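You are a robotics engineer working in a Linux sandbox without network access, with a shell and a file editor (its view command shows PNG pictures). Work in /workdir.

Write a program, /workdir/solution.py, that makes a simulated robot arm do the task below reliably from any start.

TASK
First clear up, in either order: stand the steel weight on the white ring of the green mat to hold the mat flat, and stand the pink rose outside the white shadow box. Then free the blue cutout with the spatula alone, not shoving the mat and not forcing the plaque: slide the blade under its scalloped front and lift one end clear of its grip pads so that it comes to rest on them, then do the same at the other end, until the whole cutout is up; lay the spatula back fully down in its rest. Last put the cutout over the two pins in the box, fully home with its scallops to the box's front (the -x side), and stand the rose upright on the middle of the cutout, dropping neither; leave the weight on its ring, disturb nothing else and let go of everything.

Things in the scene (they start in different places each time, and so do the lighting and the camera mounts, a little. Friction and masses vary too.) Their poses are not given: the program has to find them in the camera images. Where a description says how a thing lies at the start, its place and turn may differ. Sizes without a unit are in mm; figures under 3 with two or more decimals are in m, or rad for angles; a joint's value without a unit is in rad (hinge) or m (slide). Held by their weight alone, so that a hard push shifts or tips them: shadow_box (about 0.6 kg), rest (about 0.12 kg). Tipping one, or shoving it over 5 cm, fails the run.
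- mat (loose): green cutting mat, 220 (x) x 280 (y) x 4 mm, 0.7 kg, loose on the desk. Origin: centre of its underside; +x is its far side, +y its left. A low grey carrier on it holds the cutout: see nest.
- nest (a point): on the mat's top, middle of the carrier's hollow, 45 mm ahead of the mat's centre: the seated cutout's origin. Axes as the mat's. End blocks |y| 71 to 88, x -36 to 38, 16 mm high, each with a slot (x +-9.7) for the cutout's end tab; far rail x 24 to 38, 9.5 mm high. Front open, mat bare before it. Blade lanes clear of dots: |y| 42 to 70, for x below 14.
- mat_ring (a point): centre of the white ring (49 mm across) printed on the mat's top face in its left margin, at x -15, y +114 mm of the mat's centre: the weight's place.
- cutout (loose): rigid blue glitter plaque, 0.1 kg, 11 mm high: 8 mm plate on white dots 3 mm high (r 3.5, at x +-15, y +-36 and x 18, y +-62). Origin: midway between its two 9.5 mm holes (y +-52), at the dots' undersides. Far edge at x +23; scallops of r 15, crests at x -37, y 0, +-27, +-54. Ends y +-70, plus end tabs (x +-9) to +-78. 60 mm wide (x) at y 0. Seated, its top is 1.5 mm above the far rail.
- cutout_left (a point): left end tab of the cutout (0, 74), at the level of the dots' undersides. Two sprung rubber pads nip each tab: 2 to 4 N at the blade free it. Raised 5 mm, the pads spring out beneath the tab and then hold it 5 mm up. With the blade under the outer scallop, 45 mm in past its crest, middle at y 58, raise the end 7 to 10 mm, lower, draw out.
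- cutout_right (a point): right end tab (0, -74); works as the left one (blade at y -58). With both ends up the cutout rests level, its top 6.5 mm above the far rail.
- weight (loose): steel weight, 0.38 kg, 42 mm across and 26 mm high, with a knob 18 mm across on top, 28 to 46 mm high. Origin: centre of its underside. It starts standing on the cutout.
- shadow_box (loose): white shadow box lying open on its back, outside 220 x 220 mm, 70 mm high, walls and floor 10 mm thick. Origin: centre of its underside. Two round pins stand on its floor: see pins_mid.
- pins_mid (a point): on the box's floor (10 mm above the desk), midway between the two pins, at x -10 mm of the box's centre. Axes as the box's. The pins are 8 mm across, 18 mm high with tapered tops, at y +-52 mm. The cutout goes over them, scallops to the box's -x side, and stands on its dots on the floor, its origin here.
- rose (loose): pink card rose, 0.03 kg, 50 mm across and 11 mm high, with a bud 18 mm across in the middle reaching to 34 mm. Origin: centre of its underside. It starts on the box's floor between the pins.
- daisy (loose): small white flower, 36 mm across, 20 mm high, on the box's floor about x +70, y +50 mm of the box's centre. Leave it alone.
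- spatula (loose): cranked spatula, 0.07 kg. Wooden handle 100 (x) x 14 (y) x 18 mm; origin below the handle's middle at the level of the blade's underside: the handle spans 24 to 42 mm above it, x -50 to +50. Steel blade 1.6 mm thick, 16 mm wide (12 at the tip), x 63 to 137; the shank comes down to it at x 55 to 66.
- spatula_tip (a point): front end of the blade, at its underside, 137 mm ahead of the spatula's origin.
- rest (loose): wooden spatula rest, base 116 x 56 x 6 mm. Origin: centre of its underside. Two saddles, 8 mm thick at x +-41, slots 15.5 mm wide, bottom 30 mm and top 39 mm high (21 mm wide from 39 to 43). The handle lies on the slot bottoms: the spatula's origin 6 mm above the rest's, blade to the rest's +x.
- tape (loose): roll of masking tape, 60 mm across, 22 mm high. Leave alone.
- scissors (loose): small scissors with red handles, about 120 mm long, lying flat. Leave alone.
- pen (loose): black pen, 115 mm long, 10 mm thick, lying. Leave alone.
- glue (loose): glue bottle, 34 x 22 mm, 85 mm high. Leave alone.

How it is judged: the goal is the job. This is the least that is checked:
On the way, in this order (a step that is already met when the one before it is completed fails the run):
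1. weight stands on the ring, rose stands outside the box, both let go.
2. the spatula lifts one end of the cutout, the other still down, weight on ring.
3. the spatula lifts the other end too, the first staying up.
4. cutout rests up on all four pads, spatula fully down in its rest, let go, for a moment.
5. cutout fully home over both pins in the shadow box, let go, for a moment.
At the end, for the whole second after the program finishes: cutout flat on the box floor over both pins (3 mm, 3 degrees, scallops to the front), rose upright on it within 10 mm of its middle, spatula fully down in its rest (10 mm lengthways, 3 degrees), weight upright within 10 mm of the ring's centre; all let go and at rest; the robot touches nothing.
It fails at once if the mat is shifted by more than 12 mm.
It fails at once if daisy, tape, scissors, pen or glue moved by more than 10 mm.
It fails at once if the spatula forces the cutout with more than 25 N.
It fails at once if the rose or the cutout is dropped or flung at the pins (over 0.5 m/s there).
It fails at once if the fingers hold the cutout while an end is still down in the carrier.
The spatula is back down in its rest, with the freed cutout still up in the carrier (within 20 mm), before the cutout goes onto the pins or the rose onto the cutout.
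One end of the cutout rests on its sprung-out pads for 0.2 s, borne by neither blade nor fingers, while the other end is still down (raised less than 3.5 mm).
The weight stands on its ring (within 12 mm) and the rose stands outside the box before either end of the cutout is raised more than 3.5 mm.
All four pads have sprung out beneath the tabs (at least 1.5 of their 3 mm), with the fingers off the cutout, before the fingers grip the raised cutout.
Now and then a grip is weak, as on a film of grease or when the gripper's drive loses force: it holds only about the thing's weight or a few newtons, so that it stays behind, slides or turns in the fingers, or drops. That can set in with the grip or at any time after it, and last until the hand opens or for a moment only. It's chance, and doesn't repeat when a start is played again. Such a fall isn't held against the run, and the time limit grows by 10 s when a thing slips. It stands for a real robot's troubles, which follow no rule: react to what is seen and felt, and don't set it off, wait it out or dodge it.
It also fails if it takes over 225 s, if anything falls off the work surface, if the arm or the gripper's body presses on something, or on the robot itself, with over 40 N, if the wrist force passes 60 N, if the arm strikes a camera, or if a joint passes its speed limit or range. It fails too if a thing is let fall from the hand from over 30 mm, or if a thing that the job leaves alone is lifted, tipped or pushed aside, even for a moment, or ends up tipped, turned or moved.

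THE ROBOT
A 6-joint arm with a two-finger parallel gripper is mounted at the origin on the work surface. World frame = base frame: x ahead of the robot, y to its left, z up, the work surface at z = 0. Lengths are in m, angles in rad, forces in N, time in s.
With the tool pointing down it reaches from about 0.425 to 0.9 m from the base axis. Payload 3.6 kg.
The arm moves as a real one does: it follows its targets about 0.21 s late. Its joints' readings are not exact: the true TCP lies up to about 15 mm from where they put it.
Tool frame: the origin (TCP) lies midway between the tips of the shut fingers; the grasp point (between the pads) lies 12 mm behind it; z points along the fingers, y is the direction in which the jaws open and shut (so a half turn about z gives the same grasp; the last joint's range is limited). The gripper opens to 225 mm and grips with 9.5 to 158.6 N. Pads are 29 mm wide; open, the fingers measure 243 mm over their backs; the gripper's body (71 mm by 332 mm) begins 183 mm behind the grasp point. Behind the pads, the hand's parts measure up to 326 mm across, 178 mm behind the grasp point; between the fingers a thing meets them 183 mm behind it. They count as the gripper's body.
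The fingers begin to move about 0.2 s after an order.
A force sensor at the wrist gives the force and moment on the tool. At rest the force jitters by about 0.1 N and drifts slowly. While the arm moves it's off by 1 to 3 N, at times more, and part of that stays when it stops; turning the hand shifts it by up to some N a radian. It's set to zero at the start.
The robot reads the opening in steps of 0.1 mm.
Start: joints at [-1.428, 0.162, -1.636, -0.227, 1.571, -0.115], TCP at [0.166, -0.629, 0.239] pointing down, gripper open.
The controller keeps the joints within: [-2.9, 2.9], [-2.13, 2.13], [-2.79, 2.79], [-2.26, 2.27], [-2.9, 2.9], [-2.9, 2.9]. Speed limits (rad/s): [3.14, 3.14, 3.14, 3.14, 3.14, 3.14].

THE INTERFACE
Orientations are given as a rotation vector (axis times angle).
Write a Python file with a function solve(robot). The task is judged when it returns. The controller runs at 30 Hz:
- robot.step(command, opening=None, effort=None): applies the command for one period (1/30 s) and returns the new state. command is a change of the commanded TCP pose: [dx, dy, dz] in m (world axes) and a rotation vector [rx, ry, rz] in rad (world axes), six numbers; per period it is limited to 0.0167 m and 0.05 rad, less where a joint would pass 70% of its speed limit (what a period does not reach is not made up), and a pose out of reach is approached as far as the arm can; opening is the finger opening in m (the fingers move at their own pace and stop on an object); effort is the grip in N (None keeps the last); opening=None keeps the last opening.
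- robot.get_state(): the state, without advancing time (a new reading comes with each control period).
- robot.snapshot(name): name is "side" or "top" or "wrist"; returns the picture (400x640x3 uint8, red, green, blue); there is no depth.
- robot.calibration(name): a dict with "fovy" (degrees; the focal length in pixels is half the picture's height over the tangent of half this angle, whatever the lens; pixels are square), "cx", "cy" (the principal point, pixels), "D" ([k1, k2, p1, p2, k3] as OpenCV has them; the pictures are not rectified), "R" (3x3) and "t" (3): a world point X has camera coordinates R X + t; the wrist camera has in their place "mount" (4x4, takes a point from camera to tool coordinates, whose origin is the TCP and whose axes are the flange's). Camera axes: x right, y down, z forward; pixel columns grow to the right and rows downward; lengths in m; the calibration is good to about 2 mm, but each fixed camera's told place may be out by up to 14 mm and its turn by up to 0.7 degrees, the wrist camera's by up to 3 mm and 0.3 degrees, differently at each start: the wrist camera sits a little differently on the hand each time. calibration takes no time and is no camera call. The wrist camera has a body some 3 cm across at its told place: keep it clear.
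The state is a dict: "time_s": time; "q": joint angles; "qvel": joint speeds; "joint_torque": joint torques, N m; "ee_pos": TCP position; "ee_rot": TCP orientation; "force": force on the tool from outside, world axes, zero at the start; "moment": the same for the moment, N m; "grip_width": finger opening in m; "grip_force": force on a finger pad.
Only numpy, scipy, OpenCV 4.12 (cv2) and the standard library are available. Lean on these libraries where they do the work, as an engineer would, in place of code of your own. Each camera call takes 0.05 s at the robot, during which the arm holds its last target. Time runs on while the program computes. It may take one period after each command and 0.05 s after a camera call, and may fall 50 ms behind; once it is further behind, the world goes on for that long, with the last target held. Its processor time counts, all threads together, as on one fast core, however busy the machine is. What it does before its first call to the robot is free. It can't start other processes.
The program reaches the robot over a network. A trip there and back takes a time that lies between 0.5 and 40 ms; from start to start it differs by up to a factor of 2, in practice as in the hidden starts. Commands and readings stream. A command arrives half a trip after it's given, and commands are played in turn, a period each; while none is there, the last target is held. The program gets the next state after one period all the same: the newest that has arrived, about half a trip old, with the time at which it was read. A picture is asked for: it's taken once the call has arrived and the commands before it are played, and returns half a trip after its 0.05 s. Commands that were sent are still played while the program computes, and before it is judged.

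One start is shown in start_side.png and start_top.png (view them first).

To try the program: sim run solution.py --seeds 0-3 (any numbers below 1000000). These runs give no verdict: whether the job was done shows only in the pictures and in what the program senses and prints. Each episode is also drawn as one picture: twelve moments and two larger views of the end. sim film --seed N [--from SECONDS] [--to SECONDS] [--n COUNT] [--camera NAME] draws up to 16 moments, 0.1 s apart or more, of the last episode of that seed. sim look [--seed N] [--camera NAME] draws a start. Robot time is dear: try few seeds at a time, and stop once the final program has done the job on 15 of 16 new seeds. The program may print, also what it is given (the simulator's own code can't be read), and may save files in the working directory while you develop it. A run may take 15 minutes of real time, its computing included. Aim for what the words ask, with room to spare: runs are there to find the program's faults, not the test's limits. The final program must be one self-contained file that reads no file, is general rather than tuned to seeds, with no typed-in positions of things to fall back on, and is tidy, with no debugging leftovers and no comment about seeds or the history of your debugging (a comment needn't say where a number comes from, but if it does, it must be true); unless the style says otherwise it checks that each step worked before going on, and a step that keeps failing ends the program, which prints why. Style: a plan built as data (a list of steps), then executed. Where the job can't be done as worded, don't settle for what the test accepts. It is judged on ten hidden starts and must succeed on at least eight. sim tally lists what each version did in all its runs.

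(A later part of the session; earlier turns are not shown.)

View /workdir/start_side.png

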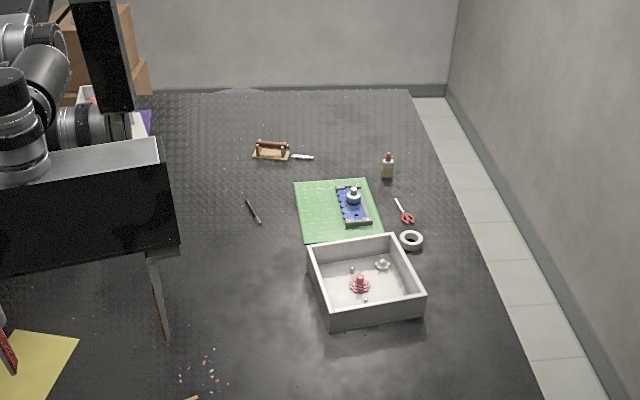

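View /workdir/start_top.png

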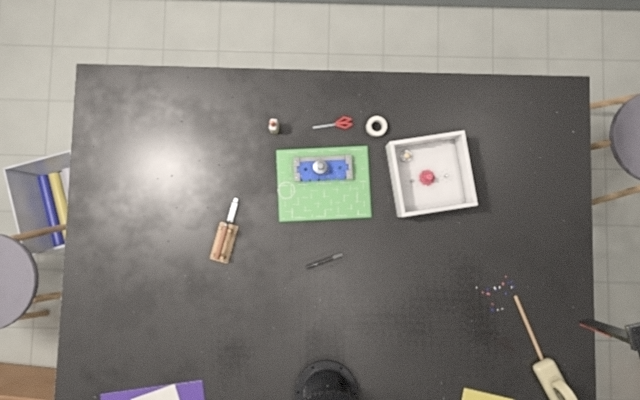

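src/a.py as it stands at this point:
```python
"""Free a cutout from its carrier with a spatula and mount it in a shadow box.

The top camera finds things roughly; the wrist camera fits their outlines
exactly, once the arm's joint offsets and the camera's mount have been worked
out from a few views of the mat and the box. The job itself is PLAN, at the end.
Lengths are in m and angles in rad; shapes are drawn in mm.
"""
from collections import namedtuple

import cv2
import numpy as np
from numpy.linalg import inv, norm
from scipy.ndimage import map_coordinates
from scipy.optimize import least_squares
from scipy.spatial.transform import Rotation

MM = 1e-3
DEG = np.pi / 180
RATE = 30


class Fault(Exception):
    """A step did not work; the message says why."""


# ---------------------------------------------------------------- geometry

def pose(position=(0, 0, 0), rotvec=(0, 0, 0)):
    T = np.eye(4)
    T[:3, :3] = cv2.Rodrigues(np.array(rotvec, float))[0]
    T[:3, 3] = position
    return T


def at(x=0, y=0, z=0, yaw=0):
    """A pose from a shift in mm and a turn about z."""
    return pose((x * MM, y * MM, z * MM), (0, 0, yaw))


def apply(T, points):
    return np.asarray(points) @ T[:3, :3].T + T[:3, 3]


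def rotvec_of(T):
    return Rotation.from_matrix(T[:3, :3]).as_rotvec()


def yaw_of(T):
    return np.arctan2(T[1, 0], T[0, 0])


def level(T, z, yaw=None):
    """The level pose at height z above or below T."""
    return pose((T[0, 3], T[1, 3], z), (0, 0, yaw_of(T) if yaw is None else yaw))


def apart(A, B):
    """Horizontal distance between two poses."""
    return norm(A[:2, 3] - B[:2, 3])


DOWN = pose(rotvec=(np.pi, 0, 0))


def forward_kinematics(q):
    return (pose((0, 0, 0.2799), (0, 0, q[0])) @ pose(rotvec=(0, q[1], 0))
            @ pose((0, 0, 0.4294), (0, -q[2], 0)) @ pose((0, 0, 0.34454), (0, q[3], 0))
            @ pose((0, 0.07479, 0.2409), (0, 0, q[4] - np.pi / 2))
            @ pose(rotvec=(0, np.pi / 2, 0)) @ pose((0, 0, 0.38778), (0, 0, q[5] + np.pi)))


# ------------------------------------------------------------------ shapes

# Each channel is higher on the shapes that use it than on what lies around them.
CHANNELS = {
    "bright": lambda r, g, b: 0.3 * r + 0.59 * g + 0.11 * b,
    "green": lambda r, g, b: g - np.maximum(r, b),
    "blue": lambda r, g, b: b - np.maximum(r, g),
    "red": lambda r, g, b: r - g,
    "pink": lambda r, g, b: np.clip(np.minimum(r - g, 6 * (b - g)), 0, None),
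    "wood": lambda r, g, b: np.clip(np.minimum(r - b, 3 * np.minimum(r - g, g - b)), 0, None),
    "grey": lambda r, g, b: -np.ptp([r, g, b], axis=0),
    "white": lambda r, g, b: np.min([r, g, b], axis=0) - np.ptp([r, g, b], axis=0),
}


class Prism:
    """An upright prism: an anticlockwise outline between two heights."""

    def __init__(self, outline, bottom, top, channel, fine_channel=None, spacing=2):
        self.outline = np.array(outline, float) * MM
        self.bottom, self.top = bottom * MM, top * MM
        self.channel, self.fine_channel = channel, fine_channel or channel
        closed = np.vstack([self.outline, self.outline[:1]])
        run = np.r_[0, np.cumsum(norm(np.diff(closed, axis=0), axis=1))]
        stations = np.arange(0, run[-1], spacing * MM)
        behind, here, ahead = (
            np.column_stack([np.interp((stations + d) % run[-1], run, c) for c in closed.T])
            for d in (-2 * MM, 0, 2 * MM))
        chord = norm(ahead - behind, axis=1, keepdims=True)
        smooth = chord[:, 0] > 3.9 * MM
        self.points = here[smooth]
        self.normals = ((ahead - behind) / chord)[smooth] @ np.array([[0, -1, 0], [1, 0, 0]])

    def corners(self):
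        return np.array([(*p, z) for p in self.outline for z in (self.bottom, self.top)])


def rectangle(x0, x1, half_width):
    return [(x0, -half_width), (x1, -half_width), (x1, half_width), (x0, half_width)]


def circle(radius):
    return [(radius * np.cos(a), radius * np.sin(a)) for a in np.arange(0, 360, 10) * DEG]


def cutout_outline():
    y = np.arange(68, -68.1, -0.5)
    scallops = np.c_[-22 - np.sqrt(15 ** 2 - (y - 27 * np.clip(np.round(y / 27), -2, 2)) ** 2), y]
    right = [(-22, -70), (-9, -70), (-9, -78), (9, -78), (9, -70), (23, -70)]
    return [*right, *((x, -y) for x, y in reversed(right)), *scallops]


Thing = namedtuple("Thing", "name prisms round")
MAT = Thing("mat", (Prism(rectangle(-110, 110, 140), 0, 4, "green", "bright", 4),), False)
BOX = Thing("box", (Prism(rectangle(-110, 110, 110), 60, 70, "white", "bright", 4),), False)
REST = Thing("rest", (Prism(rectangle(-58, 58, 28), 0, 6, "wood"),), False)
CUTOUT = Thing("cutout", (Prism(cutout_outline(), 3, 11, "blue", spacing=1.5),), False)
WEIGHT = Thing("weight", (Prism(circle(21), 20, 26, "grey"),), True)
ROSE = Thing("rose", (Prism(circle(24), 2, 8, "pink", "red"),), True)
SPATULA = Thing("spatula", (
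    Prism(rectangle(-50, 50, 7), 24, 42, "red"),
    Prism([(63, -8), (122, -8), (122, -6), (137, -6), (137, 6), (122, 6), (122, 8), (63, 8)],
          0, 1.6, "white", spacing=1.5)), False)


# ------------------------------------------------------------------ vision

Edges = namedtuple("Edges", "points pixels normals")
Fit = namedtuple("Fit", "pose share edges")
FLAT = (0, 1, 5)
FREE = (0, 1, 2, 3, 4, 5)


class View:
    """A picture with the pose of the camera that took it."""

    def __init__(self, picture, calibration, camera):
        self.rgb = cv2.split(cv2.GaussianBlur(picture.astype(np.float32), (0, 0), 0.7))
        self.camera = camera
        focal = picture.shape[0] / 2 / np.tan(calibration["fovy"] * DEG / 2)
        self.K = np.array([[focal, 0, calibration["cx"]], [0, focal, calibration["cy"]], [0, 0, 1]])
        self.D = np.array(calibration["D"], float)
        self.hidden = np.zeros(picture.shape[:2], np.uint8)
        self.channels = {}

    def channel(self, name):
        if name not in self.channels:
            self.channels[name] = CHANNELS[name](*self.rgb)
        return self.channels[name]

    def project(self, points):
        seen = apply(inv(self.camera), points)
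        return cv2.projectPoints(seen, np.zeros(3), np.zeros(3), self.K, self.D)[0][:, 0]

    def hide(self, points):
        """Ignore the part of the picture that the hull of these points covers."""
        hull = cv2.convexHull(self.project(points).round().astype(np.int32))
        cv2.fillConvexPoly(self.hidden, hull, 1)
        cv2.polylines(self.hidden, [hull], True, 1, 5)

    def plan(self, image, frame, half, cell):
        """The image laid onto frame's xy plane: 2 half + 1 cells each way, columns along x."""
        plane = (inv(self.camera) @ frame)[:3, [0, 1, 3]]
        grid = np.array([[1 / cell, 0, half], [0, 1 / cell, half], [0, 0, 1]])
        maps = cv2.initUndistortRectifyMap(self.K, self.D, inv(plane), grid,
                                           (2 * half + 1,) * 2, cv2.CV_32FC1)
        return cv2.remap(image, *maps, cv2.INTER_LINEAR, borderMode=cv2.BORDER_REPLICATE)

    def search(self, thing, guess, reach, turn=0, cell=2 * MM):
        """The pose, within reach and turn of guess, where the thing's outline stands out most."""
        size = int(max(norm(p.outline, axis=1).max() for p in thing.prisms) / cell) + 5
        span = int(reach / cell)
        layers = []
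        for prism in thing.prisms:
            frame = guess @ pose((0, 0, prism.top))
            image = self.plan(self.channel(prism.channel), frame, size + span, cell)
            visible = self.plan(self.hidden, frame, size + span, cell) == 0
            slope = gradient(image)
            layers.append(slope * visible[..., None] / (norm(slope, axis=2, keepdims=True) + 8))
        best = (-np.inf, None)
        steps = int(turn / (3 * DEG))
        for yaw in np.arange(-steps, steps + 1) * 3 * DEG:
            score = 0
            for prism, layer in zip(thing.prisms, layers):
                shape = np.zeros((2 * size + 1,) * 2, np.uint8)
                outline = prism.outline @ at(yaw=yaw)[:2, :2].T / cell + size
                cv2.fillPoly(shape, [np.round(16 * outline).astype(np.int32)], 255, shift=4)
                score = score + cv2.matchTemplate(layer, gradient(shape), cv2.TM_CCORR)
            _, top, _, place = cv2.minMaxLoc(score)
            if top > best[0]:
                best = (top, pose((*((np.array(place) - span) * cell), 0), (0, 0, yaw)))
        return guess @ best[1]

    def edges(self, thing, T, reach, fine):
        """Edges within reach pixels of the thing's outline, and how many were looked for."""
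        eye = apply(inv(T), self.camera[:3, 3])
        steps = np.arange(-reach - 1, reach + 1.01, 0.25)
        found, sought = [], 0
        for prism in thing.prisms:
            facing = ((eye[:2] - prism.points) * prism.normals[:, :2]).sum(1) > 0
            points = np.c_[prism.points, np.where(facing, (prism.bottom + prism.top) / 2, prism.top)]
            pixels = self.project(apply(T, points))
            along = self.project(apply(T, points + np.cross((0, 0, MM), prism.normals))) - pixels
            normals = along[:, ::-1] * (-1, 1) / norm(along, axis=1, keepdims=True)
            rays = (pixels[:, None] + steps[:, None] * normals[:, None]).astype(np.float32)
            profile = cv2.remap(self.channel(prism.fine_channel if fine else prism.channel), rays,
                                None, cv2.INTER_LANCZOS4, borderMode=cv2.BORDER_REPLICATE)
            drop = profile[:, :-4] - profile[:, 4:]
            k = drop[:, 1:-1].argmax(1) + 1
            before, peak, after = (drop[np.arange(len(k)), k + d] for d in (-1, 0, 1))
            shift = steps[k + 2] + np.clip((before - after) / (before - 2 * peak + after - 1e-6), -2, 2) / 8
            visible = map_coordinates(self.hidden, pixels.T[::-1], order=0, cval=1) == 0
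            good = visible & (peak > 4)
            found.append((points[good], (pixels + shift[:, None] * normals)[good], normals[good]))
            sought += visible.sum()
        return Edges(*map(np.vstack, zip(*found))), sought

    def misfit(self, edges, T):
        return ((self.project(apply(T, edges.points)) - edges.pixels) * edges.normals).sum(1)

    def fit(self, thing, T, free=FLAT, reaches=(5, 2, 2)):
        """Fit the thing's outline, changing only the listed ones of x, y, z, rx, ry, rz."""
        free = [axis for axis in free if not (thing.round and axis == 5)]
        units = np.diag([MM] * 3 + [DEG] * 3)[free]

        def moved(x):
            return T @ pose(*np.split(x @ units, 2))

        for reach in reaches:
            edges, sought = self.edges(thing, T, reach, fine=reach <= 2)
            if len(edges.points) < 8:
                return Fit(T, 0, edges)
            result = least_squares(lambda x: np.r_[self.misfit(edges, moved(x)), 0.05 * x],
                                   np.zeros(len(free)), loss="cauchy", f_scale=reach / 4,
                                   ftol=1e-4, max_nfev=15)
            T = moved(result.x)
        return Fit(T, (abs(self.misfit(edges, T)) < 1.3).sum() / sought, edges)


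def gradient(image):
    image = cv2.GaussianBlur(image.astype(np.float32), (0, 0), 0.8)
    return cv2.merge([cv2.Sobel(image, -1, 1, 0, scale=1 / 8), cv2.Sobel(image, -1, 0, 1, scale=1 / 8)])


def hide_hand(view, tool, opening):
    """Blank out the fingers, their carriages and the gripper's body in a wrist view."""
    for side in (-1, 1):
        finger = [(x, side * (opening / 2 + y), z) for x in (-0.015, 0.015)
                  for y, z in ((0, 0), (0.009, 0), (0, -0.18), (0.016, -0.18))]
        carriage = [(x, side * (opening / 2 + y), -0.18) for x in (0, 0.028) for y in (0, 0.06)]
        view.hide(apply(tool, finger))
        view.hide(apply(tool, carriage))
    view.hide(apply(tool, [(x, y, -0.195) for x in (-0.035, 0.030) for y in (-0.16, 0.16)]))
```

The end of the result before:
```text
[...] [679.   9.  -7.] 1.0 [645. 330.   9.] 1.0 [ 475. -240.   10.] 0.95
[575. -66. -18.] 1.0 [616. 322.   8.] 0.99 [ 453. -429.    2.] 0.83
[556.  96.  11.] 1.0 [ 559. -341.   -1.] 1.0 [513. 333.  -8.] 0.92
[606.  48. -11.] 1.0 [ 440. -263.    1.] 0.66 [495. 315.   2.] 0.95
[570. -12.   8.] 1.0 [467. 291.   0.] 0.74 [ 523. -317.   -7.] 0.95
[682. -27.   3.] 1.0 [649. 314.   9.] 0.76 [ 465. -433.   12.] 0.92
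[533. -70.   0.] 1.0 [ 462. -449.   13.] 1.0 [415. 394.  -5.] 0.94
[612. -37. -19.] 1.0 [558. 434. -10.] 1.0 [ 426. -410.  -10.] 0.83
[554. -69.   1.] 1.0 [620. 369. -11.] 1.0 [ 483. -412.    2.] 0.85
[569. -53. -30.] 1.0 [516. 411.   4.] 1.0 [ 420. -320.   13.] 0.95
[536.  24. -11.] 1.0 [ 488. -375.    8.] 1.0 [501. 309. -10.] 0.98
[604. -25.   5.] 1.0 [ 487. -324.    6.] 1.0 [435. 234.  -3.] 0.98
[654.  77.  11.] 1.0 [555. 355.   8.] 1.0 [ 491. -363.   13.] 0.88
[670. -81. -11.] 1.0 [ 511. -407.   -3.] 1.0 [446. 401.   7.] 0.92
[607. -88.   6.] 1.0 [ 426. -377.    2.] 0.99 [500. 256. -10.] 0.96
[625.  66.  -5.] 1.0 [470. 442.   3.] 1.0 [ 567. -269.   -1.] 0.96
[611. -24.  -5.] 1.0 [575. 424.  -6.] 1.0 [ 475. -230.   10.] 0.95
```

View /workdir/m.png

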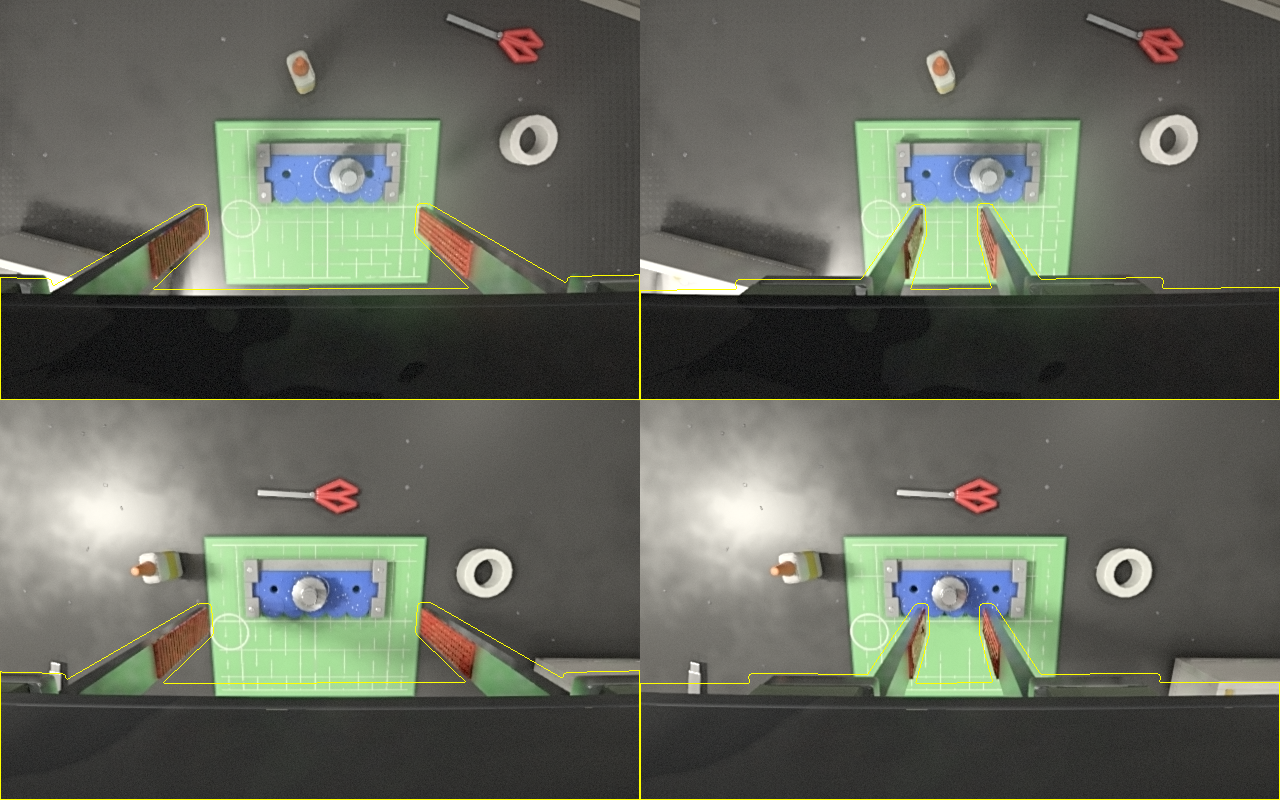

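```bash
cd /workdir; python3 - <<'E'
s=open('src/a.py').read()
s=s.replace('''    "grey": lambda''','''    "warm": lambda r, g, b: 2 * r - b,
    "grey": lambda''').replace('0, 6, "wood"),)','0, 6, "wood", "warm"),)')
open('src/a.py','w').write(s)
E
cat > src/b.py <<'E'


# --------------------------------------------------------------------- arm

FAST, NEAR, SLOW, CREEP = 0.35, 0.07, 4 * MM, 1.2 * MM
FELT, BUMP = 2.0, 20.0


class Arm:
    """Motion and gripping in true poses, that is, with the joints' offsets taken out.

    A hand pose is the tool's turned over, so that it is level when the fingers point down.
    """

    def __init__(self, robot):
        self.robot = robot
        self.state = robot.get_state()
        self.offsets = np.zeros(6)
        self.sent = pose(self.state["ee_pos"], self.state["ee_rot"])
        self.target = self.sent @ DOWN
        self.trim = np.zeros(3)
        self.opening = self.effort = self.held_width = None

    @property
    def hand(self):
        return forward_kinematics(self.state["q"] + self.offsets) @ DOWN

    @property
    def width(self):
        return self.state["grip_width"]

    def set_offsets(self, offsets):
        before = self.hand
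        self.offsets = offsets
        self.target = self.hand @ inv(before) @ self.target

    def step(self):
        wanted = forward_kinematics(self.state["q"]) @ inv(self.hand) @ pose(self.trim) @ self.target
        shift, turn = wanted[:3, 3] - self.sent[:3, 3], rotvec_of(wanted @ inv(self.sent))
        command = np.r_[shift, turn] / max(1, norm(shift) / 0.016, norm(turn) / 0.048)
        self.sent[:3, :3] = pose(rotvec=command[3:])[:3, :3] @ self.sent[:3, :3]
        self.sent[:3, 3] += command[:3]
        self.state = self.robot.step(command, opening=self.opening, effort=self.effort)
        if self.held_width and self.width < self.held_width / 2:
            self.held_width = None
            raise Fault("it slipped out of the fingers")

    def wait(self, seconds):
        """Hold still; returns the mean force."""
        forces = []
        for _ in range(round(seconds * RATE)):
            self.step()
            forces.append(self.state["force"])
        return np.mean(forces, axis=0)

    def line(self, goal, speed):
        """Targets, one a period, along the straight line to goal, eased in and out."""
        start = self.target
        shift, turn = goal[:3, 3] - start[:3, 3], rotvec_of(inv(start) @ goal)
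        cruise = int(RATE * max(norm(shift) / speed, norm(turn) / 1.3)) + 1
        ramp = 10 if speed > NEAR else 5 if speed > SLOW else 1
        for share in np.convolve(np.ones(cruise), np.ones(ramp)).cumsum() / (cruise * ramp):
            yield pose(share * shift) @ start @ pose(rotvec=share * turn)

    def error(self):
        return self.target[:3, 3] - self.hand[:3, 3]

    def move(self, goal, speed=FAST, within=4 * MM, limit=BUMP):
        """Move to goal and let the arm catch up; stops with a fault on meeting over limit N."""
        rest = self.state["force"]
        path = list(self.line(goal, speed))
        for count, self.target in enumerate(path + [goal] * RATE, 1):
            self.step()
            push = self.state["force"] - rest
            if norm(push) > limit:
                self.target = pose(MM * push / norm(push)) @ self.hand
                self.wait(0.4)
                raise Fault("the hand met an obstacle")
            if count >= len(path) and norm(self.error()) < within:
                return

    def settle(self, within=0.15 * MM):
        """Come to rest in free space, trimming away what the servos fall short by."""
        calm = 0
        for _ in range(2 * RATE):
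            self.step()
            slow = abs(self.state["qvel"]).max() < 0.005
            if slow:
                self.trim = np.clip(self.trim + 0.07 * self.error(), -3 * MM, 3 * MM)
            calm = calm + 1 if slow and norm(self.error()) < within else 0
            if calm == 3:
                return

    def feel_down(self, height, beyond=1.5 * MM, creep_from=1.0 * MM):
        """Lower the hand to a touch expected at height; returns the touch's height, or None."""
        rest = self.wait(0.2)
        for z, speed in ((height + creep_from, SLOW), (height - beyond, CREEP)):
            for self.target in self.line(pose((0, 0, z - self.target[2, 3])) @ self.target, speed):
                self.step()
                if self.state["force"][2] - rest[2] > FELT:
                    touch = self.hand[2, 3]
                    stop = pose((0, 0, touch - self.target[2, 3])) @ self.target
                    # A short pull upwards brakes the lagging arm sooner than stopping does.
                    self.target = pose((0, 0, 0.25 * speed)) @ stop
                    self.wait(0.1)
                    self.target = stop
                    self.wait(0.2)
                    return touch
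        return None

    def open(self, opening):
        self.opening, self.held_width = opening, None
        for _ in range(3 * RATE):
            if abs(self.width - opening) < 2 * MM:
                return
            self.step()
        raise Fault("the fingers are stuck")

    def grip(self, width, effort):
        self.opening, self.effort = 0, effort
        self.wait(0.4)
        for _ in range(10):
            before = self.width
            self.wait(0.15)
            if abs(self.width - before) < 0.3 * MM:
                break
        if abs(self.width - width) > 3 * MM:
            raise Fault(f"the fingers closed to {self.width / MM:.1f} mm, not {width / MM:.0f} mm")
        self.held_width = self.width


# ------------------------------------------------------------------ skills

MAT_TOP, BOX_FLOOR, CUTOUT_HEIGHT, PAD_HEIGHT = 4 * MM, 10 * MM, 11 * MM, 5 * MM
NEST, RING = at(45, 0, 4), at(-15, 114, 4)
PINS = at(-10, 0, 10)
SEAT = at(0, 0, 6)
TIP = at(137)
LEFT, RIGHT = 1, -1
OVERHEAD = 0.105

# The fingertips' place on the thing, its width there, the opening on approach, the grip in N.
Grasp = namedtuple("Grasp", "place width opening effort")
GRASPS = {
    WEIGHT: Grasp(at(z=30), 18 * MM, 45 * MM, 40),
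    ROSE: Grasp(at(z=15), 18 * MM, 45 * MM, 15),
    SPATULA: Grasp(at(14, 0, 20), 14 * MM, 36 * MM, 100),
    CUTOUT: Grasp(at(-7, 0, 5.5), 60 * MM, 74 * MM, 40),
}


class Job:
    """The robot, what it knows of the scene, and the skills that the plan is made of."""

    def __init__(self, robot):
        self.robot = robot
        self.arm = Arm(robot)
        self.lens = robot.calibration("wrist")
        self.mount = np.array(self.lens["mount"])
        self.poses = {}
        self.overview = None
        self.held = self.in_hand = None
        self.seated_height = None

    # Looking

    def look(self):
        self.arm.settle(within=1.5 * MM)
        picture = self.robot.snapshot("wrist")
        self.arm.state = self.robot.get_state()
        tool = self.arm.hand @ DOWN
        view = View(picture, self.lens, tool @ self.mount)
        hide_hand(view, tool, self.arm.width)
        return view

    def spot(self, view, thing, reach=8 * MM, turn=0):
        """Update a thing's pose from a view, looking near where it was last known to be."""
        guess = self.poses[thing]
        fit = view.fit(thing, view.search(thing, guess, reach, turn))
        if fit.share < 0.55:
            raise Fault(f"the {thing.name} is not to be seen where it should be")
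        self.poses[thing] = fit.pose
        return fit.pose

    def ground(self, T):
        """The height of whatever a small thing at T stands on."""
        for thing, half_size, top in ((CUTOUT, (0.035, 0.075), CUTOUT_HEIGHT),
                                      (BOX, (0.11, 0.11), BOX_FLOOR), (MAT, (0.11, 0.14), MAT_TOP)):
            if (abs(apply(inv(self.poses[thing]), T[:3, 3])[:2]) < half_size).all():
                return self.poses[thing][2, 3] + top
        return 0

    def find_standing(self, thing):
        """Look from above for the weight or the rose."""
        self.travel(level(self.poses[thing], OVERHEAD) @ at(-15))
        view = self.look()
        for reach in (0.09, 0.015):
            found = self.spot(view, thing, reach)
            self.poses[thing] = level(found, self.ground(found))
        return self.poses[thing]

    # Moving and handling

    def travel(self, goal, height=OVERHEAD):
        """Go up to height, across, and down to goal."""
        arm = self.arm
        if apart(arm.target, goal) > MM or norm(rotvec_of(inv(arm.target) @ goal)) > DEG:
            if arm.target[2, 3] < height - MM:
                arm.move(level(arm.target, height), 0.2, within=12 * MM)
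            arm.move(pose((0, 0, max(0, height - goal[2, 3]))) @ goal, within=8 * MM)
        if not np.allclose(arm.target, goal):
            arm.move(goal, 0.2)

    def pick(self, thing, lift, turn=0):
        arm, grasp = self.arm, GRASPS[thing]
        hand = self.poses[thing] @ grasp.place @ at(yaw=turn)
        arm.opening = grasp.opening
        self.travel(at(z=28) @ hand, height=arm.target[2, 3])
        arm.open(grasp.opening)
        arm.move(hand, NEAR, limit=10)
        arm.settle(within=MM if thing.round else 0.15 * MM)
        arm.grip(grasp.width, grasp.effort)
        self.held, self.in_hand = thing, inv(hand) @ self.poses[thing]
        arm.move(at(z=12) @ hand, 0.025, within=np.inf)
        arm.move(pose((0, 0, lift)) @ hand, NEAR)

    def holding_at(self, T):
        """The hand pose that puts the held thing at T."""
        return T @ inv(self.in_hand)

    def let_go(self):
        """Open the fingers and draw them clear."""
        arm = self.arm
        opening = arm.width + 16 * MM
        if self.held:
            self.poses[self.held] = arm.hand @ self.in_hand
            opening = GRASPS[self.held].opening
            self.held = None
        arm.open(opening)
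        arm.move(at(z=25) @ arm.target, NEAR, within=np.inf)

    def stand(self, place):
        """Stand the held thing, already above place, on it by feel."""
        hand = self.holding_at(place)
        self.arm.move(at(z=4) @ hand, 0.03, within=1.5 * MM, limit=8)
        if self.arm.feel_down(hand[2, 3], beyond=4 * MM) is None:
            raise Fault(f"the {self.held.name} did not touch down")
        self.let_go()

    def insert(self, seat, depth, nudges):
        """Lower the held thing by depth into a close fit, trying each nudge in mm until it enters."""
        arm = self.arm
        for nudge in nudges:
            hand = self.holding_at(seat @ at(*nudge))
            arm.move(pose((0, 0, depth)) @ hand, NEAR, limit=10)
            arm.settle()
            touch = arm.feel_down(hand[2, 3], beyond=3 * MM)
            if touch is None or touch < hand[2, 3] + 2 * MM:
                self.let_go()
                return
            arm.move(pose((0, 0, depth)) @ hand, 0.02)
        raise Fault(f"the {self.held.name} does not go home")

    # Getting one's bearings

    def survey(self):
        lens = self.robot.calibration("top")
        extrinsics = np.vstack([np.c_[lens["R"], lens["t"]], (0, 0, 0, 1)])
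        view = self.overview = View(self.robot.snapshot("top"), lens, inv(extrinsics))
        for thing in (MAT, BOX, REST):
            fit = view.fit(thing, view.search(thing, at(650), 0.55, 45 * DEG, cell=5 * MM))
            if fit.share < 0.45:
                raise Fault(f"the top camera does not show the {thing.name}")
            self.poses[thing] = fit.pose

    def calibrate(self):
        """Find the joints' offsets and the wrist camera's mount from five views and a touch."""
        arm, rough_mat = self.arm, self.poses[MAT]
        arm.opening = 0
        arm.move(level(rough_mat, arm.target[2, 3], yaw_of(arm.target)) @ at(150), within=np.inf)
        sightings = []
        for thing, viewpoint in ((MAT, at(0, 50, 160, -90 * DEG)), (MAT, at(0, -70, 110, 90 * DEG)),
                                 (BOX, at(0, -50, 110, 90 * DEG)), (BOX, at(-40, 0, 140)),
                                 (MAT, at(-70, 0, 40))):
            self.travel(self.poses[thing] @ viewpoint)
            view = self.look()
            fit = view.fit(thing, view.search(thing, self.poses[thing], 0.06, 4 * DEG), (0, 1, 2, 5), (7, 4))
            fit = view.fit(thing, fit.pose, FREE, (3, 2))
            if fit.share < 0.55:
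                raise Fault(f"the wrist camera does not show the {thing.name}")
            self.poses[thing] = level(fit.pose, 0)
            sightings.append((thing, view, arm.state["q"], fit.edges))
        self.adjust(sightings)
        arm.move(level(arm.target, MAT_TOP + 6 * MM), NEAR, within=MM, limit=8)
        if arm.feel_down(MAT_TOP, beyond=6 * MM, creep_from=3.5 * MM) is None:
            raise Fault("the fingers did not find the mat")
        touch = arm.state["q"]
        arm.move(at(z=10) @ arm.target, NEAR)
        self.adjust(sightings, touch)
        self.overview.camera = self.poses[MAT] @ inv(rough_mat) @ self.overview.camera
        self.poses[REST] = self.poses[MAT] @ inv(rough_mat) @ self.poses[REST]
        self.poses[SPATULA] = self.poses[REST] @ SEAT
        self.poses[CUTOUT] = self.poses[MAT] @ NEST
        self.poses[WEIGHT] = self.poses[CUTOUT] @ pose((0, 0, CUTOUT_HEIGHT))
        self.poses[ROSE] = self.poses[BOX] @ PINS

    def adjust(self, sightings, touch=None):
        """Least squares over offsets, mount, the mat's and box's places and the edges' bias."""
        spreads = np.r_[[0.5 * DEG] * 5, [1.5 * MM] * 3, [0.15 * DEG] * 3, [0.05, 0.05, 0.1] * 2, 0.2]

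        def unpack(x):
            offsets, shift, turn, mat, box, bias = np.split(x * spreads, [5, 8, 11, 14, 17])
            poses = {thing: self.poses[thing] @ pose((*d[:2], 0), (0, 0, d[2]))
                     for thing, d in ((MAT, mat), (BOX, box))}
            return np.r_[0, offsets], self.lens["mount"] @ pose(shift, turn), poses, bias

        def residuals(x):
            offsets, mount, poses, bias = unpack(x)
            parts = [np.repeat(x, 25) / 5]
            for thing, view, q, edges in sightings:
                view.camera = forward_kinematics(q + offsets) @ mount
                parts.append(view.misfit(edges, poses[thing]) + bias)
            if touch is not None:
                parts.append(np.repeat(forward_kinematics(touch + offsets)[2, 3] - MAT_TOP, 100) / MM)
            return np.concatenate(parts)

        result = least_squares(residuals, np.zeros(len(spreads)), ftol=1e-3)
        result = least_squares(residuals, result.x, loss="soft_l1", f_scale=0.3, ftol=1e-5)
        if np.median(abs(result.fun)) > 0.4:
            raise Fault("the views of the mat and the box disagree")
        offsets, self.mount, poses, _ = unpack(result.x)
        self.arm.set_offsets(offsets)
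        self.poses.update(poses)

    # Clearing up

    def move_weight(self):
        weight, mat = self.find_standing(WEIGHT), self.poses[MAT]
        self.pick(WEIGHT, lift=22 * MM)
        before_carrier = mat @ at(-25, (inv(mat) @ weight)[1, 3] / MM)
        self.arm.move(level(before_carrier, self.arm.target[2, 3]), 0.15)
        self.arm.move(self.holding_at(mat @ RING @ at(z=18)), 0.15)
        self.stand(mat @ RING)

    def weight_on_ring(self):
        return apart(self.find_standing(WEIGHT), self.poses[MAT] @ RING) < 5 * MM

    def clear_spot(self):
        """A bare patch of desk near the box, within reach and off the spatula's way."""
        box, half, cell = self.poses[BOX], 80, 5 * MM
        desk = self.overview.plan(self.overview.channel("bright"), box, half, cell)
        taken = (norm(gradient(desk), axis=2) > 4).astype(np.uint8)
        way = np.vstack([apply(self.poses[MAT] @ at(x), MAT.prisms[0].corners()) for x in (0, -100)]
                        + [apply(self.poses[REST], REST.prisms[0].corners())])
        for points in (apply(inv(box), way), BOX.prisms[0].corners()):
            cv2.fillConvexPoly(taken, cv2.convexHull((points[:, :2] / cell + half).astype(np.int32)), 1)
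        room = cv2.distanceTransform(1 - taken, cv2.DIST_L2, 5).ravel() * cell
        y, x = (np.indices(taken.shape).reshape(2, -1) - half) * cell
        places = apply(box, np.c_[x, y, 0 * x])
        reachable = abs(norm(places, axis=1) - 0.64) < 0.17
        best = np.where(reachable, np.minimum(room, 0.075) - 0.1 * np.hypot(x, y), -np.inf).argmax()
        if room[best] < 0.045:
            raise Fault("there is no bare desk near the box")
        return level(pose(places[best]), 0, yaw_of(box))

    def carry_rose(self, place):
        rose = self.find_standing(ROSE)
        self.pick(ROSE, lift=0.09 - rose[2, 3])
        self.travel(self.holding_at(at(z=22) @ place))
        self.stand(place)

    def park_rose(self):
        self.carry_rose(self.clear_spot())

    def rose_outside_box(self):
        return abs((inv(self.poses[BOX]) @ self.find_standing(ROSE))[:2, 3]).max() > 0.14

    # Freeing the cutout

    def take_spatula(self):
        self.arm.opening = 0.09
        self.travel(self.poses[REST] @ at(-10, 0, 80))
        self.arm.open(0.09)
        view = self.look()
        rest = self.spot(view, REST, 0.04, 7 * DEG)
        fit = view.fit(SPATULA, rest @ SEAT, free=(0,), reaches=(6, 2))
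        if fit.share < 0.3:
            raise Fault("the spatula is not in its rest")
        self.poses[SPATULA] = fit.pose
        self.pick(SPATULA, lift=55 * MM)

    def spatula_in_hand(self):
        return self.held is SPATULA

    def blade_at(self, x, y, z):
        """The hand pose with the blade, a little nose down, having its tip at x, y, z mm of the nest."""
        tip = self.poses[MAT] @ NEST @ at(x, y, z) @ pose(rotvec=(0, 0.3 * DEG, 0))
        return self.holding_at(tip @ inv(TIP))

    def cutout_height(self, view):
        """The height of the cutout's middle above the nest, as it appears in a view."""
        nest = self.spot(view, MAT) @ NEST
        fit = view.fit(CUTOUT, nest, free=(0, 1, 2, 5))
        if fit.share < 0.55:
            raise Fault("the cutout is not to be seen in its carrier")
        return fit.pose[2, 3] - nest[2, 3]

    def free_end(self, side):
        arm, y = self.arm, 58 * side
        if self.held is not SPATULA:
            self.take_spatula()
        start = self.blade_at(-48, y, 8)
        self.travel(start, height=arm.target[2, 3])
        view = self.look()
        height = self.cutout_height(view)
        if self.seated_height is None:
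            self.seated_height = height
        view.fit(SPATULA, arm.hand @ self.in_hand)
        arm.move(self.blade_at(-44, y, 2), 0.03, limit=6)
        arm.settle()
        expected = self.blade_at(-44, y, 0)[2, 3]
        touch = arm.feel_down(expected)
        if touch is None:
            raise Fault("the blade did not find the mat")
        floor = (touch - expected) / MM
        for x, z, speed in ((-44, 0.6, SLOW), (-33, 0.6, 0.012), (8, 0.6, 0.03), (8, 9.2, 0.007),
                            (8, 2, 0.015), (-48, 2, 0.05), (-48, 8, NEAR)):
            arm.move(self.blade_at(x, y, floor + z), speed, within=0.5 * MM, limit=10)

    def ends_up(self, count):
        rise = self.cutout_height(self.look()) - self.seated_height
        return rise > (count - 0.5) * PAD_HEIGHT / 2

    def return_spatula(self):
        self.travel(self.holding_at(self.poses[REST] @ SEAT @ at(-30, 0, 55)), height=0.08)
        view = self.look()
        for prism in SPATULA.prisms:
            view.hide(apply(self.arm.hand @ self.in_hand, prism.corners()))
        seat = self.spot(view, REST) @ SEAT
        self.arm.move(self.holding_at(seat @ at(z=50)))
        self.insert(seat, 15 * MM, [(0, y) for y in (0, 0.8, -0.8, 1.6, -1.6)])

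    def spatula_in_rest(self):
        self.arm.opening = 0.09
        self.travel(self.poses[REST] @ at(-10, 0, 80), height=0.06)
        view = self.look()
        seat = self.spot(view, REST) @ SEAT
        fit = view.fit(SPATULA, seat)
        return fit.share > 0.3 and apart(fit.pose, seat) < 5 * MM

    # Mounting

    def mount_cutout(self):
        arm = self.arm
        turn = np.sign(self.poses[BOX][1, 3]) * 90 * DEG
        raised = self.poses[MAT] @ NEST @ pose((0, 0, PAD_HEIGHT))
        self.poses[CUTOUT] = raised
        arm.opening = 0.09
        self.travel(raised @ at(-7, 0, 50, turn) @ at(-40))
        self.spot(self.look(), CUTOUT)
        self.pick(CUTOUT, lift=0.08, turn=turn)
        arm.move(level(self.holding_at(self.poses[BOX] @ PINS) @ at(-55), arm.target[2, 3]), 0.25)
        view = self.look()
        view.fit(CUTOUT, arm.hand @ self.in_hand)
        view.hide(apply(arm.hand @ self.in_hand, CUTOUT.prisms[0].corners()))
        seat = self.spot(view, BOX) @ PINS
        self.travel(self.holding_at(seat @ at(z=35)), height=arm.target[2, 3])
        self.insert(seat, 17 * MM, [(0, 0), (0, 1.5), (0, -1.5), (1.5, 0), (-1.5, 0)])

    def cutout_home(self):
        view = self.look()
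        seat = self.spot(view, BOX) @ PINS
        self.poses[CUTOUT] = seat
        return apart(self.spot(view, CUTOUT), seat) < 2 * MM

    def rose_place(self):
        return self.poses[CUTOUT] @ pose((0, 0, CUTOUT_HEIGHT))

    def mount_rose(self):
        self.carry_rose(self.rose_place())

    def rose_on_cutout(self):
        return apart(self.find_standing(ROSE), self.rose_place()) < 5 * MM

    def recover(self):
        if self.held is SPATULA and self.arm.held_width:
            self.return_spatula()
        else:
            self.let_go()


# -------------------------------------------------------------------- plan

Step = namedtuple("Step", "name action check", defaults=[None])
PLAN = [
    Step("find the mat, the box and the rest", Job.survey),
    Step("calibrate the arm and its camera", Job.calibrate),
    Step("stand the rose outside the box", Job.park_rose, Job.rose_outside_box),
    Step("stand the weight on its ring", Job.move_weight, Job.weight_on_ring),
    Step("take the spatula", Job.take_spatula, Job.spatula_in_hand),
    Step("free the cutout's left end", lambda job: job.free_end(LEFT), lambda job: job.ends_up(1)),
    Step("free the cutout's right end", lambda job: job.free_end(RIGHT), lambda job: job.ends_up(2)),
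    Step("lay the spatula in its rest", Job.return_spatula, Job.spatula_in_rest),
    Step("put the cutout over the pins", Job.mount_cutout, Job.cutout_home),
    Step("stand the rose on the cutout", Job.mount_rose, Job.rose_on_cutout),
]
ATTEMPTS = 2


def execute(job, step):
    """Do a step and check it, trying again after a fault. Returns whether it worked."""
    for attempt in range(ATTEMPTS):
        try:
            if attempt:
                job.recover()
            step.action(job)
            if step.check is None or step.check(job):
                return True
            raise Fault("a look afterwards shows it is not done")
        except Fault as fault:
            print(f"Could not {step.name}: {fault}.")
    return False


def solve(robot):
    cv2.setNumThreads(1)
    job = Job(robot)
    for step in PLAN:
        if not execute(job, step):
            print(f"Giving up: failed {ATTEMPTS} times to {step.name}.")
            return
        print(f"{job.arm.state['time_s']:5.1f} s  done: {step.name}")
E
cat > src/dbg.py <<'E'

import pickle as _p, time as _t, sys as _s, traceback as _tb
_solve=solve
def solve(robot):
    np.set_printoptions(precision=2,suppress=True,linewidth=200)
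    L=dict(log=[],shots=[],ev=[]);J=[]
    def sh(T): return np.r_[T[:3,3]*1000,np.degrees(rotvec_of(T))]
    def ev(*a): L['ev'].append((J[0].arm.state['time_s'],)+a)
    def wrap(c,n,after):
        f=getattr(c,n)
        def g(self,*a,**k):
            r=f(self,*a,**k);after(self,r,*a,**k);return r
        setattr(c,n,g)
    wrap(Job,'__init__',lambda s,r,*a:J.append(s))
    wrap(Arm,'step',lambda s,r:L['log'].append((s.target.copy(),s.offsets,s.state,s.effort,J[0].held and J[0].held.name)))
    wrap(View,'__init__',lambda s,r,p,c,T:L['shots'].append(dict(im=p,cal=c,cam=T,state=J[0].arm.state,hand=J[0].arm.hand,held=J[0].held and J[0].held.name,in_hand=J[0].in_hand,poses={k.name:v for k,v in J[0].poses.items()})))
    wrap(View,'fit',lambda s,r,th,T,*a,**k:ev('fit',len(L['shots'])-1,th.name,sh(r.pose)[[0,1,2,5]],'d',sh(inv(T)@r.pose),round(float(r.share),2)))
    wrap(Arm,'feel_down',lambda s,r,h,*a,**k:ev('touch',None if r is None else round((r-h)*1000,2),'peak',round(float(np.ptp([l[2]['force'][2] for l in L['log'][-20:]])),1)))
    wrap(Arm,'grip',lambda s,r,*a:ev('grip',s.width,s.state['grip_force'],s.state['force']))
    wrap(Job,'adjust',lambda s,r,*a:ev('adjust',np.degrees(s.arm.offsets),sh(inv(s.lens['mount'])@s.mount)))
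    try: _solve(robot)
    except Exception: print(_tb.format_exc())
    L['end']={n:robot.snapshot(n) for n in('wrist','side','top')}
    n='d/r_%d.pkl'%int(_t.time()*100%1e8);_p.dump(L,open(n,'wb'));print(n)
E
cat > build.sh <<'E'
cat src/a.py src/b.py > solution.py; cat solution.py src/dbg.py > dbg.py
E
cat > ev.py <<'E'
import pickle,sys,numpy as np
np.set_printoptions(precision=2,suppress=True,linewidth=200)
L=pickle.load(open(sys.argv[1],'rb'))
for e in L['ev']: print('%.1f'%e[0],*e[1:])
E
sh build.sh; sim run dbg.py --seeds 1
```

```text
seed 1: stopped at 8.97 s: the arm or the gripper's body pressed on something with over 40 N (arm forearm on desk_c0) (8.97 s, 0.37 s of it while the program computed)
  peaks (forces smoothed over 0.04 s; joint_speed as a share of its limit): {'wrist_N': 4.61, 'joint_speed': 0.69}
  printed:
      0.0 s  done: find the mat, the box and the rest
    Could not calibrate the arm and its camera: the wrist camera does not show the mat.
seed 1 drawn, picture: /workdir/pics/film_5_1.png
1 run
```

```bash
cd /workdir; python3 - <<'E'
s=open('src/b.py').read()
s=s.replace('''        wanted = forward_kinematics(self.state["q"]) @ inv(self.hand) @ pose(self.trim) @ self.target
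''','''        q = self.state["q"]
        true_to_read = forward_kinematics(q) @ inv(forward_kinematics(q + self.offsets))
        wanted = true_to_read @ pose(self.trim) @ self.target @ DOWN
''')
open('src/b.py','w').write(s)
E
sh build.sh; cat > stub.py <<'E'
from solution import *
import pickle,glob
c,s,im=pickle.load(open(glob.glob('d/start*')[0],'rb'))
class R:
    tot=np.zeros(6)
    def get_state(x): return s
    def step(x,c,**k): x.tot=x.tot+c; return s
r=R();a=Arm(r);a.wait(.2);print(r.tot.round(5));a.move(a.target@at(100,0,10,.3));print(r.tot.round(4));assert abs(r.tot[3:5]).max()<.01
E
python3 stub.py && sim run dbg.py --seeds 1 && python3 ev.py $(ls -t d/r_*|head -1)
```

```text
[ 0.  0.  0. -0.  0.  0.]
[ 0.0255 -0.0967  0.0099  0.     -0.0003  0.3   ]
seed 1: stopped at 12.27 s: the arm or the gripper's body pressed on something with over 40 N (12.27 s, 0.52 s of it while the program computed)
  peaks (forces smoothed over 0.04 s; joint_speed as a share of its limit): {'wrist_N': 85.82, 'joint_speed': 0.69}
  printed:
      0.0 s  done: find the mat, the box and the rest
seed 1 drawn, picture: /workdir/pics/film_6_1.png
1 run
ls: cannot access 'd/r_*': No such file or directory
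Traceback (most recent call last):
  File "/workdir/ev.py", line 3, in <module>
    L=pickle.load(open(sys.argv[1],'rb'))
                       ~~~~~~~~^^^
IndexError: list index out of range
```

View /workdir/pics/film_6_1.png

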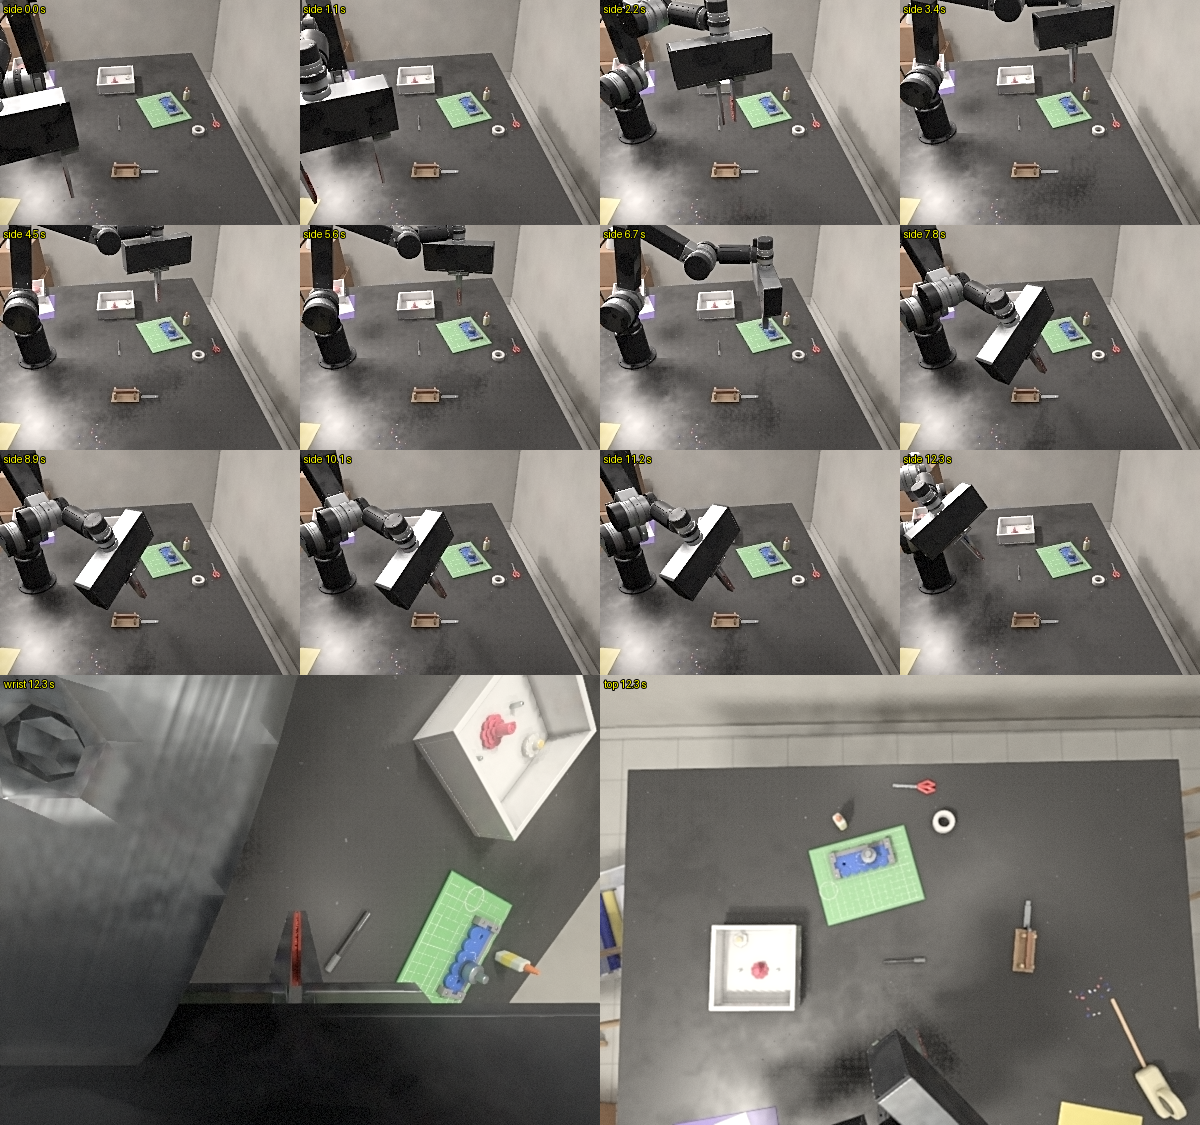

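```bash
cd /workdir; python3 - <<'E'
s=open('src/b.py').read()
s=s.replace('''        """Targets, one a period, along the straight line to goal, eased in and out."""
        start = self.target
        shift, turn = goal[:3, 3] - start[:3, 3], rotvec_of(inv(start) @ goal)
''','''        """Eased targets, one a period, on the line to goal; the hand turns by way of the front."""
        position, rotvec = self.target[:3, 3], rotvec_of(self.target)
        shift, turn = goal[:3, 3] - position, rotvec_of(goal) - rotvec
''').replace("yield pose(share * shift) @ start @ pose(rotvec=share * turn)","yield pose(position + share * shift, rotvec + share * turn)")
open('src/b.py','w').write(s)
s=open('src/dbg.py').read()
s=s.replace("except Exception:","except BaseException:").replace("    L['end']={n:robot.snapshot(n) for n in('wrist','side','top')}\n","    else: L['end']={n:robot.snapshot(n) for n in('wrist','side','top')}\n")
open('src/dbg.py','w').write(s)
E
sh build.sh; sim run dbg.py --seeds 1 && python3 ev.py $(ls -t d/r_*|head -1)
```

```text
seed 1: ran (53.52 s, 0.82 s of it while the program computed)
  peaks (forces smoothed over 0.04 s; joint_speed as a share of its limit): {'wrist_N': 27.23, 'joint_speed': 0.44}
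  printed:
      0.0 s  done: find the mat, the box and the rest
    Could not calibrate the arm and its camera: the hand met an obstacle.
     42.1 s  done: calibrate the arm and its camera
    Could not stand the rose outside the box: it slipped out of the fingers.
    Could not stand the rose outside the box: the rose is not to be seen where it should be.
    Giving up: failed 2 times to stand the rose outside the box.
    d/r_21764115.pkl
seed 1 drawn, picture: /workdir/pics/film_7_1.png
1 run
0.0 fit 0 mat [641.64 131.68   0.    14.29] d [ 2.02  1.19  0.    0.    0.   -0.71] 1.0
0.0 fit 0 box [392.75 426.37   0.    -0.78] d [-2.25  1.37  0.    0.    0.   -0.78] 0.98
0.0 fit 0 rest [ 421.6  -301.99    0.     -6.86] d [ 1.89 -1.72  0.    0.    0.    2.14] 1.0
4.6 fit 1 mat [643.99 113.23  -2.64  14.32] d [-0.28 -0.46 -2.64  0.    0.    0.03] 1.0
4.6 fit 1 mat [644.2  113.22  -7.42  14.33] d [ 0.2  -0.06 -4.78  0.34  0.41  0.02] 1.0
8.4 fit 2 mat [638.5  109.56  -2.48  14.29] d [-0.42 -0.14 -2.48  0.    0.   -0.04] 0.98
8.4 fit 2 mat [638.67 109.66  -6.12  14.3 ] d [ 0.19  0.05 -3.64  0.24  0.44  0.01] 1.0
12.2 fit 3 box [392.76 401.12  -5.23  -0.98] d [ 0.35  0.75 -5.23  0.    0.   -0.2 ] 1.0
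12.2 fit 3 box [392.11 400.61  -5.39  -1.  ] d [-0.64 -0.52 -0.16 -0.67  1.09 -0.02] 1.0
15.0 fit 4 box [394.96 405.56  -5.46  -1.1 ] d [ 0.77 -0.99 -5.46  0.    0.   -0.09] 1.0
15.0 fit 4 box [394.4  404.97  -5.55  -1.08] d [-0.55 -0.6  -0.09 -0.93  0.72  0.02] 1.0
18.0 fit 5 mat [639.23 114.67  -4.8   14.29] d [-0.22  0.72 -4.8   0.    0.   -0.02] 0.98
18.0 fit 5 mat [639.82 114.61  -7.18  14.31] d [ 0.56 -0.2  -2.38  0.32  0.87  0.02] 1.0
18.0 adjust [ 0.   -0.69 -0.09 -0.27 -0.12  0.11] [ 3.39 -1.12  0.98  0.08 -0.   -0.02]
21.2 touch 1.93 peak 20.4
27.1 fit 6 mat [646.37 110.23   4.52  14.21] d [-0.1  -0.49  4.52  0.    0.   -0.01] 0.97
27.1 fit 6 mat [646.24 110.61  -0.39  14.21] d [-0.03  0.4  -4.91 -0.03 -0.12 -0.  ] 0.97
30.7 fit 7 mat [646.42 110.79   3.83  14.21] d [ 0.22  0.13  3.83  0.    0.   -0.  ] 0.96
30.7 fit 7 mat [646.59 110.86   0.42  14.22] d [ 0.18  0.03 -3.41  0.01  0.23  0.01] 0.97
33.1 fit 8 box [399.97 404.3    0.37  -1.13] d [-0.11  0.3   0.37  0.    0.    0.01] 1.0
33.1 fit 8 box [399.89 404.05   0.28  -1.14] d [-0.07 -0.25 -0.09 -0.38  0.12 -0.01] 1.0
35.5 fit 9 box [400.03 404.04   0.66  -1.17] d [ 0.14 -0.01  0.66  0.    0.   -0.03] 1.0
35.5 fit 9 box [399.99 403.79   0.66  -1.15] d [-0.04 -0.25  0.   -0.39  0.05  0.01] 1.0
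38.5 fit 10 mat [646.23 110.71   2.26  14.18] d [-0.38 -0.06  2.26  0.    0.   -0.03] 0.95
38.5 fit 10 mat [646.31 110.84   0.22  14.2 ] d [ 0.11  0.11 -2.05 -0.08  0.01  0.02] 0.97
38.5 adjust [ 0.   -0.75 -0.05 -0.19 -0.04  0.16] [ 3.02 -1.06  1.93  0.11  0.02 -0.01]
41.4 touch 2.68 peak 7.1
42.1 adjust [ 0.   -0.49 -0.03 -0.18  0.    0.03] [ 2.89 -0.27 -0.59  0.13  0.05 -0.02]
45.2 fit 11 rose [387.46 404.05  10.    -1.06] d [0.94 1.31 0.   0.   0.   0.  ] 1.0
45.2 fit 11 rose [387.43 404.15  10.    -1.06] d [1.97 0.1  0.   0.   0.   0.  ] 0.98
48.3 grip 0.017672999999999998 8.057744801044464 [0.69 2.02 0.52]
52.0 fit 12 rose [388.43 402.93  29.71  -1.06] d [-6.77  1.09  0.    0.   -0.   -0.  ] 0.5
```

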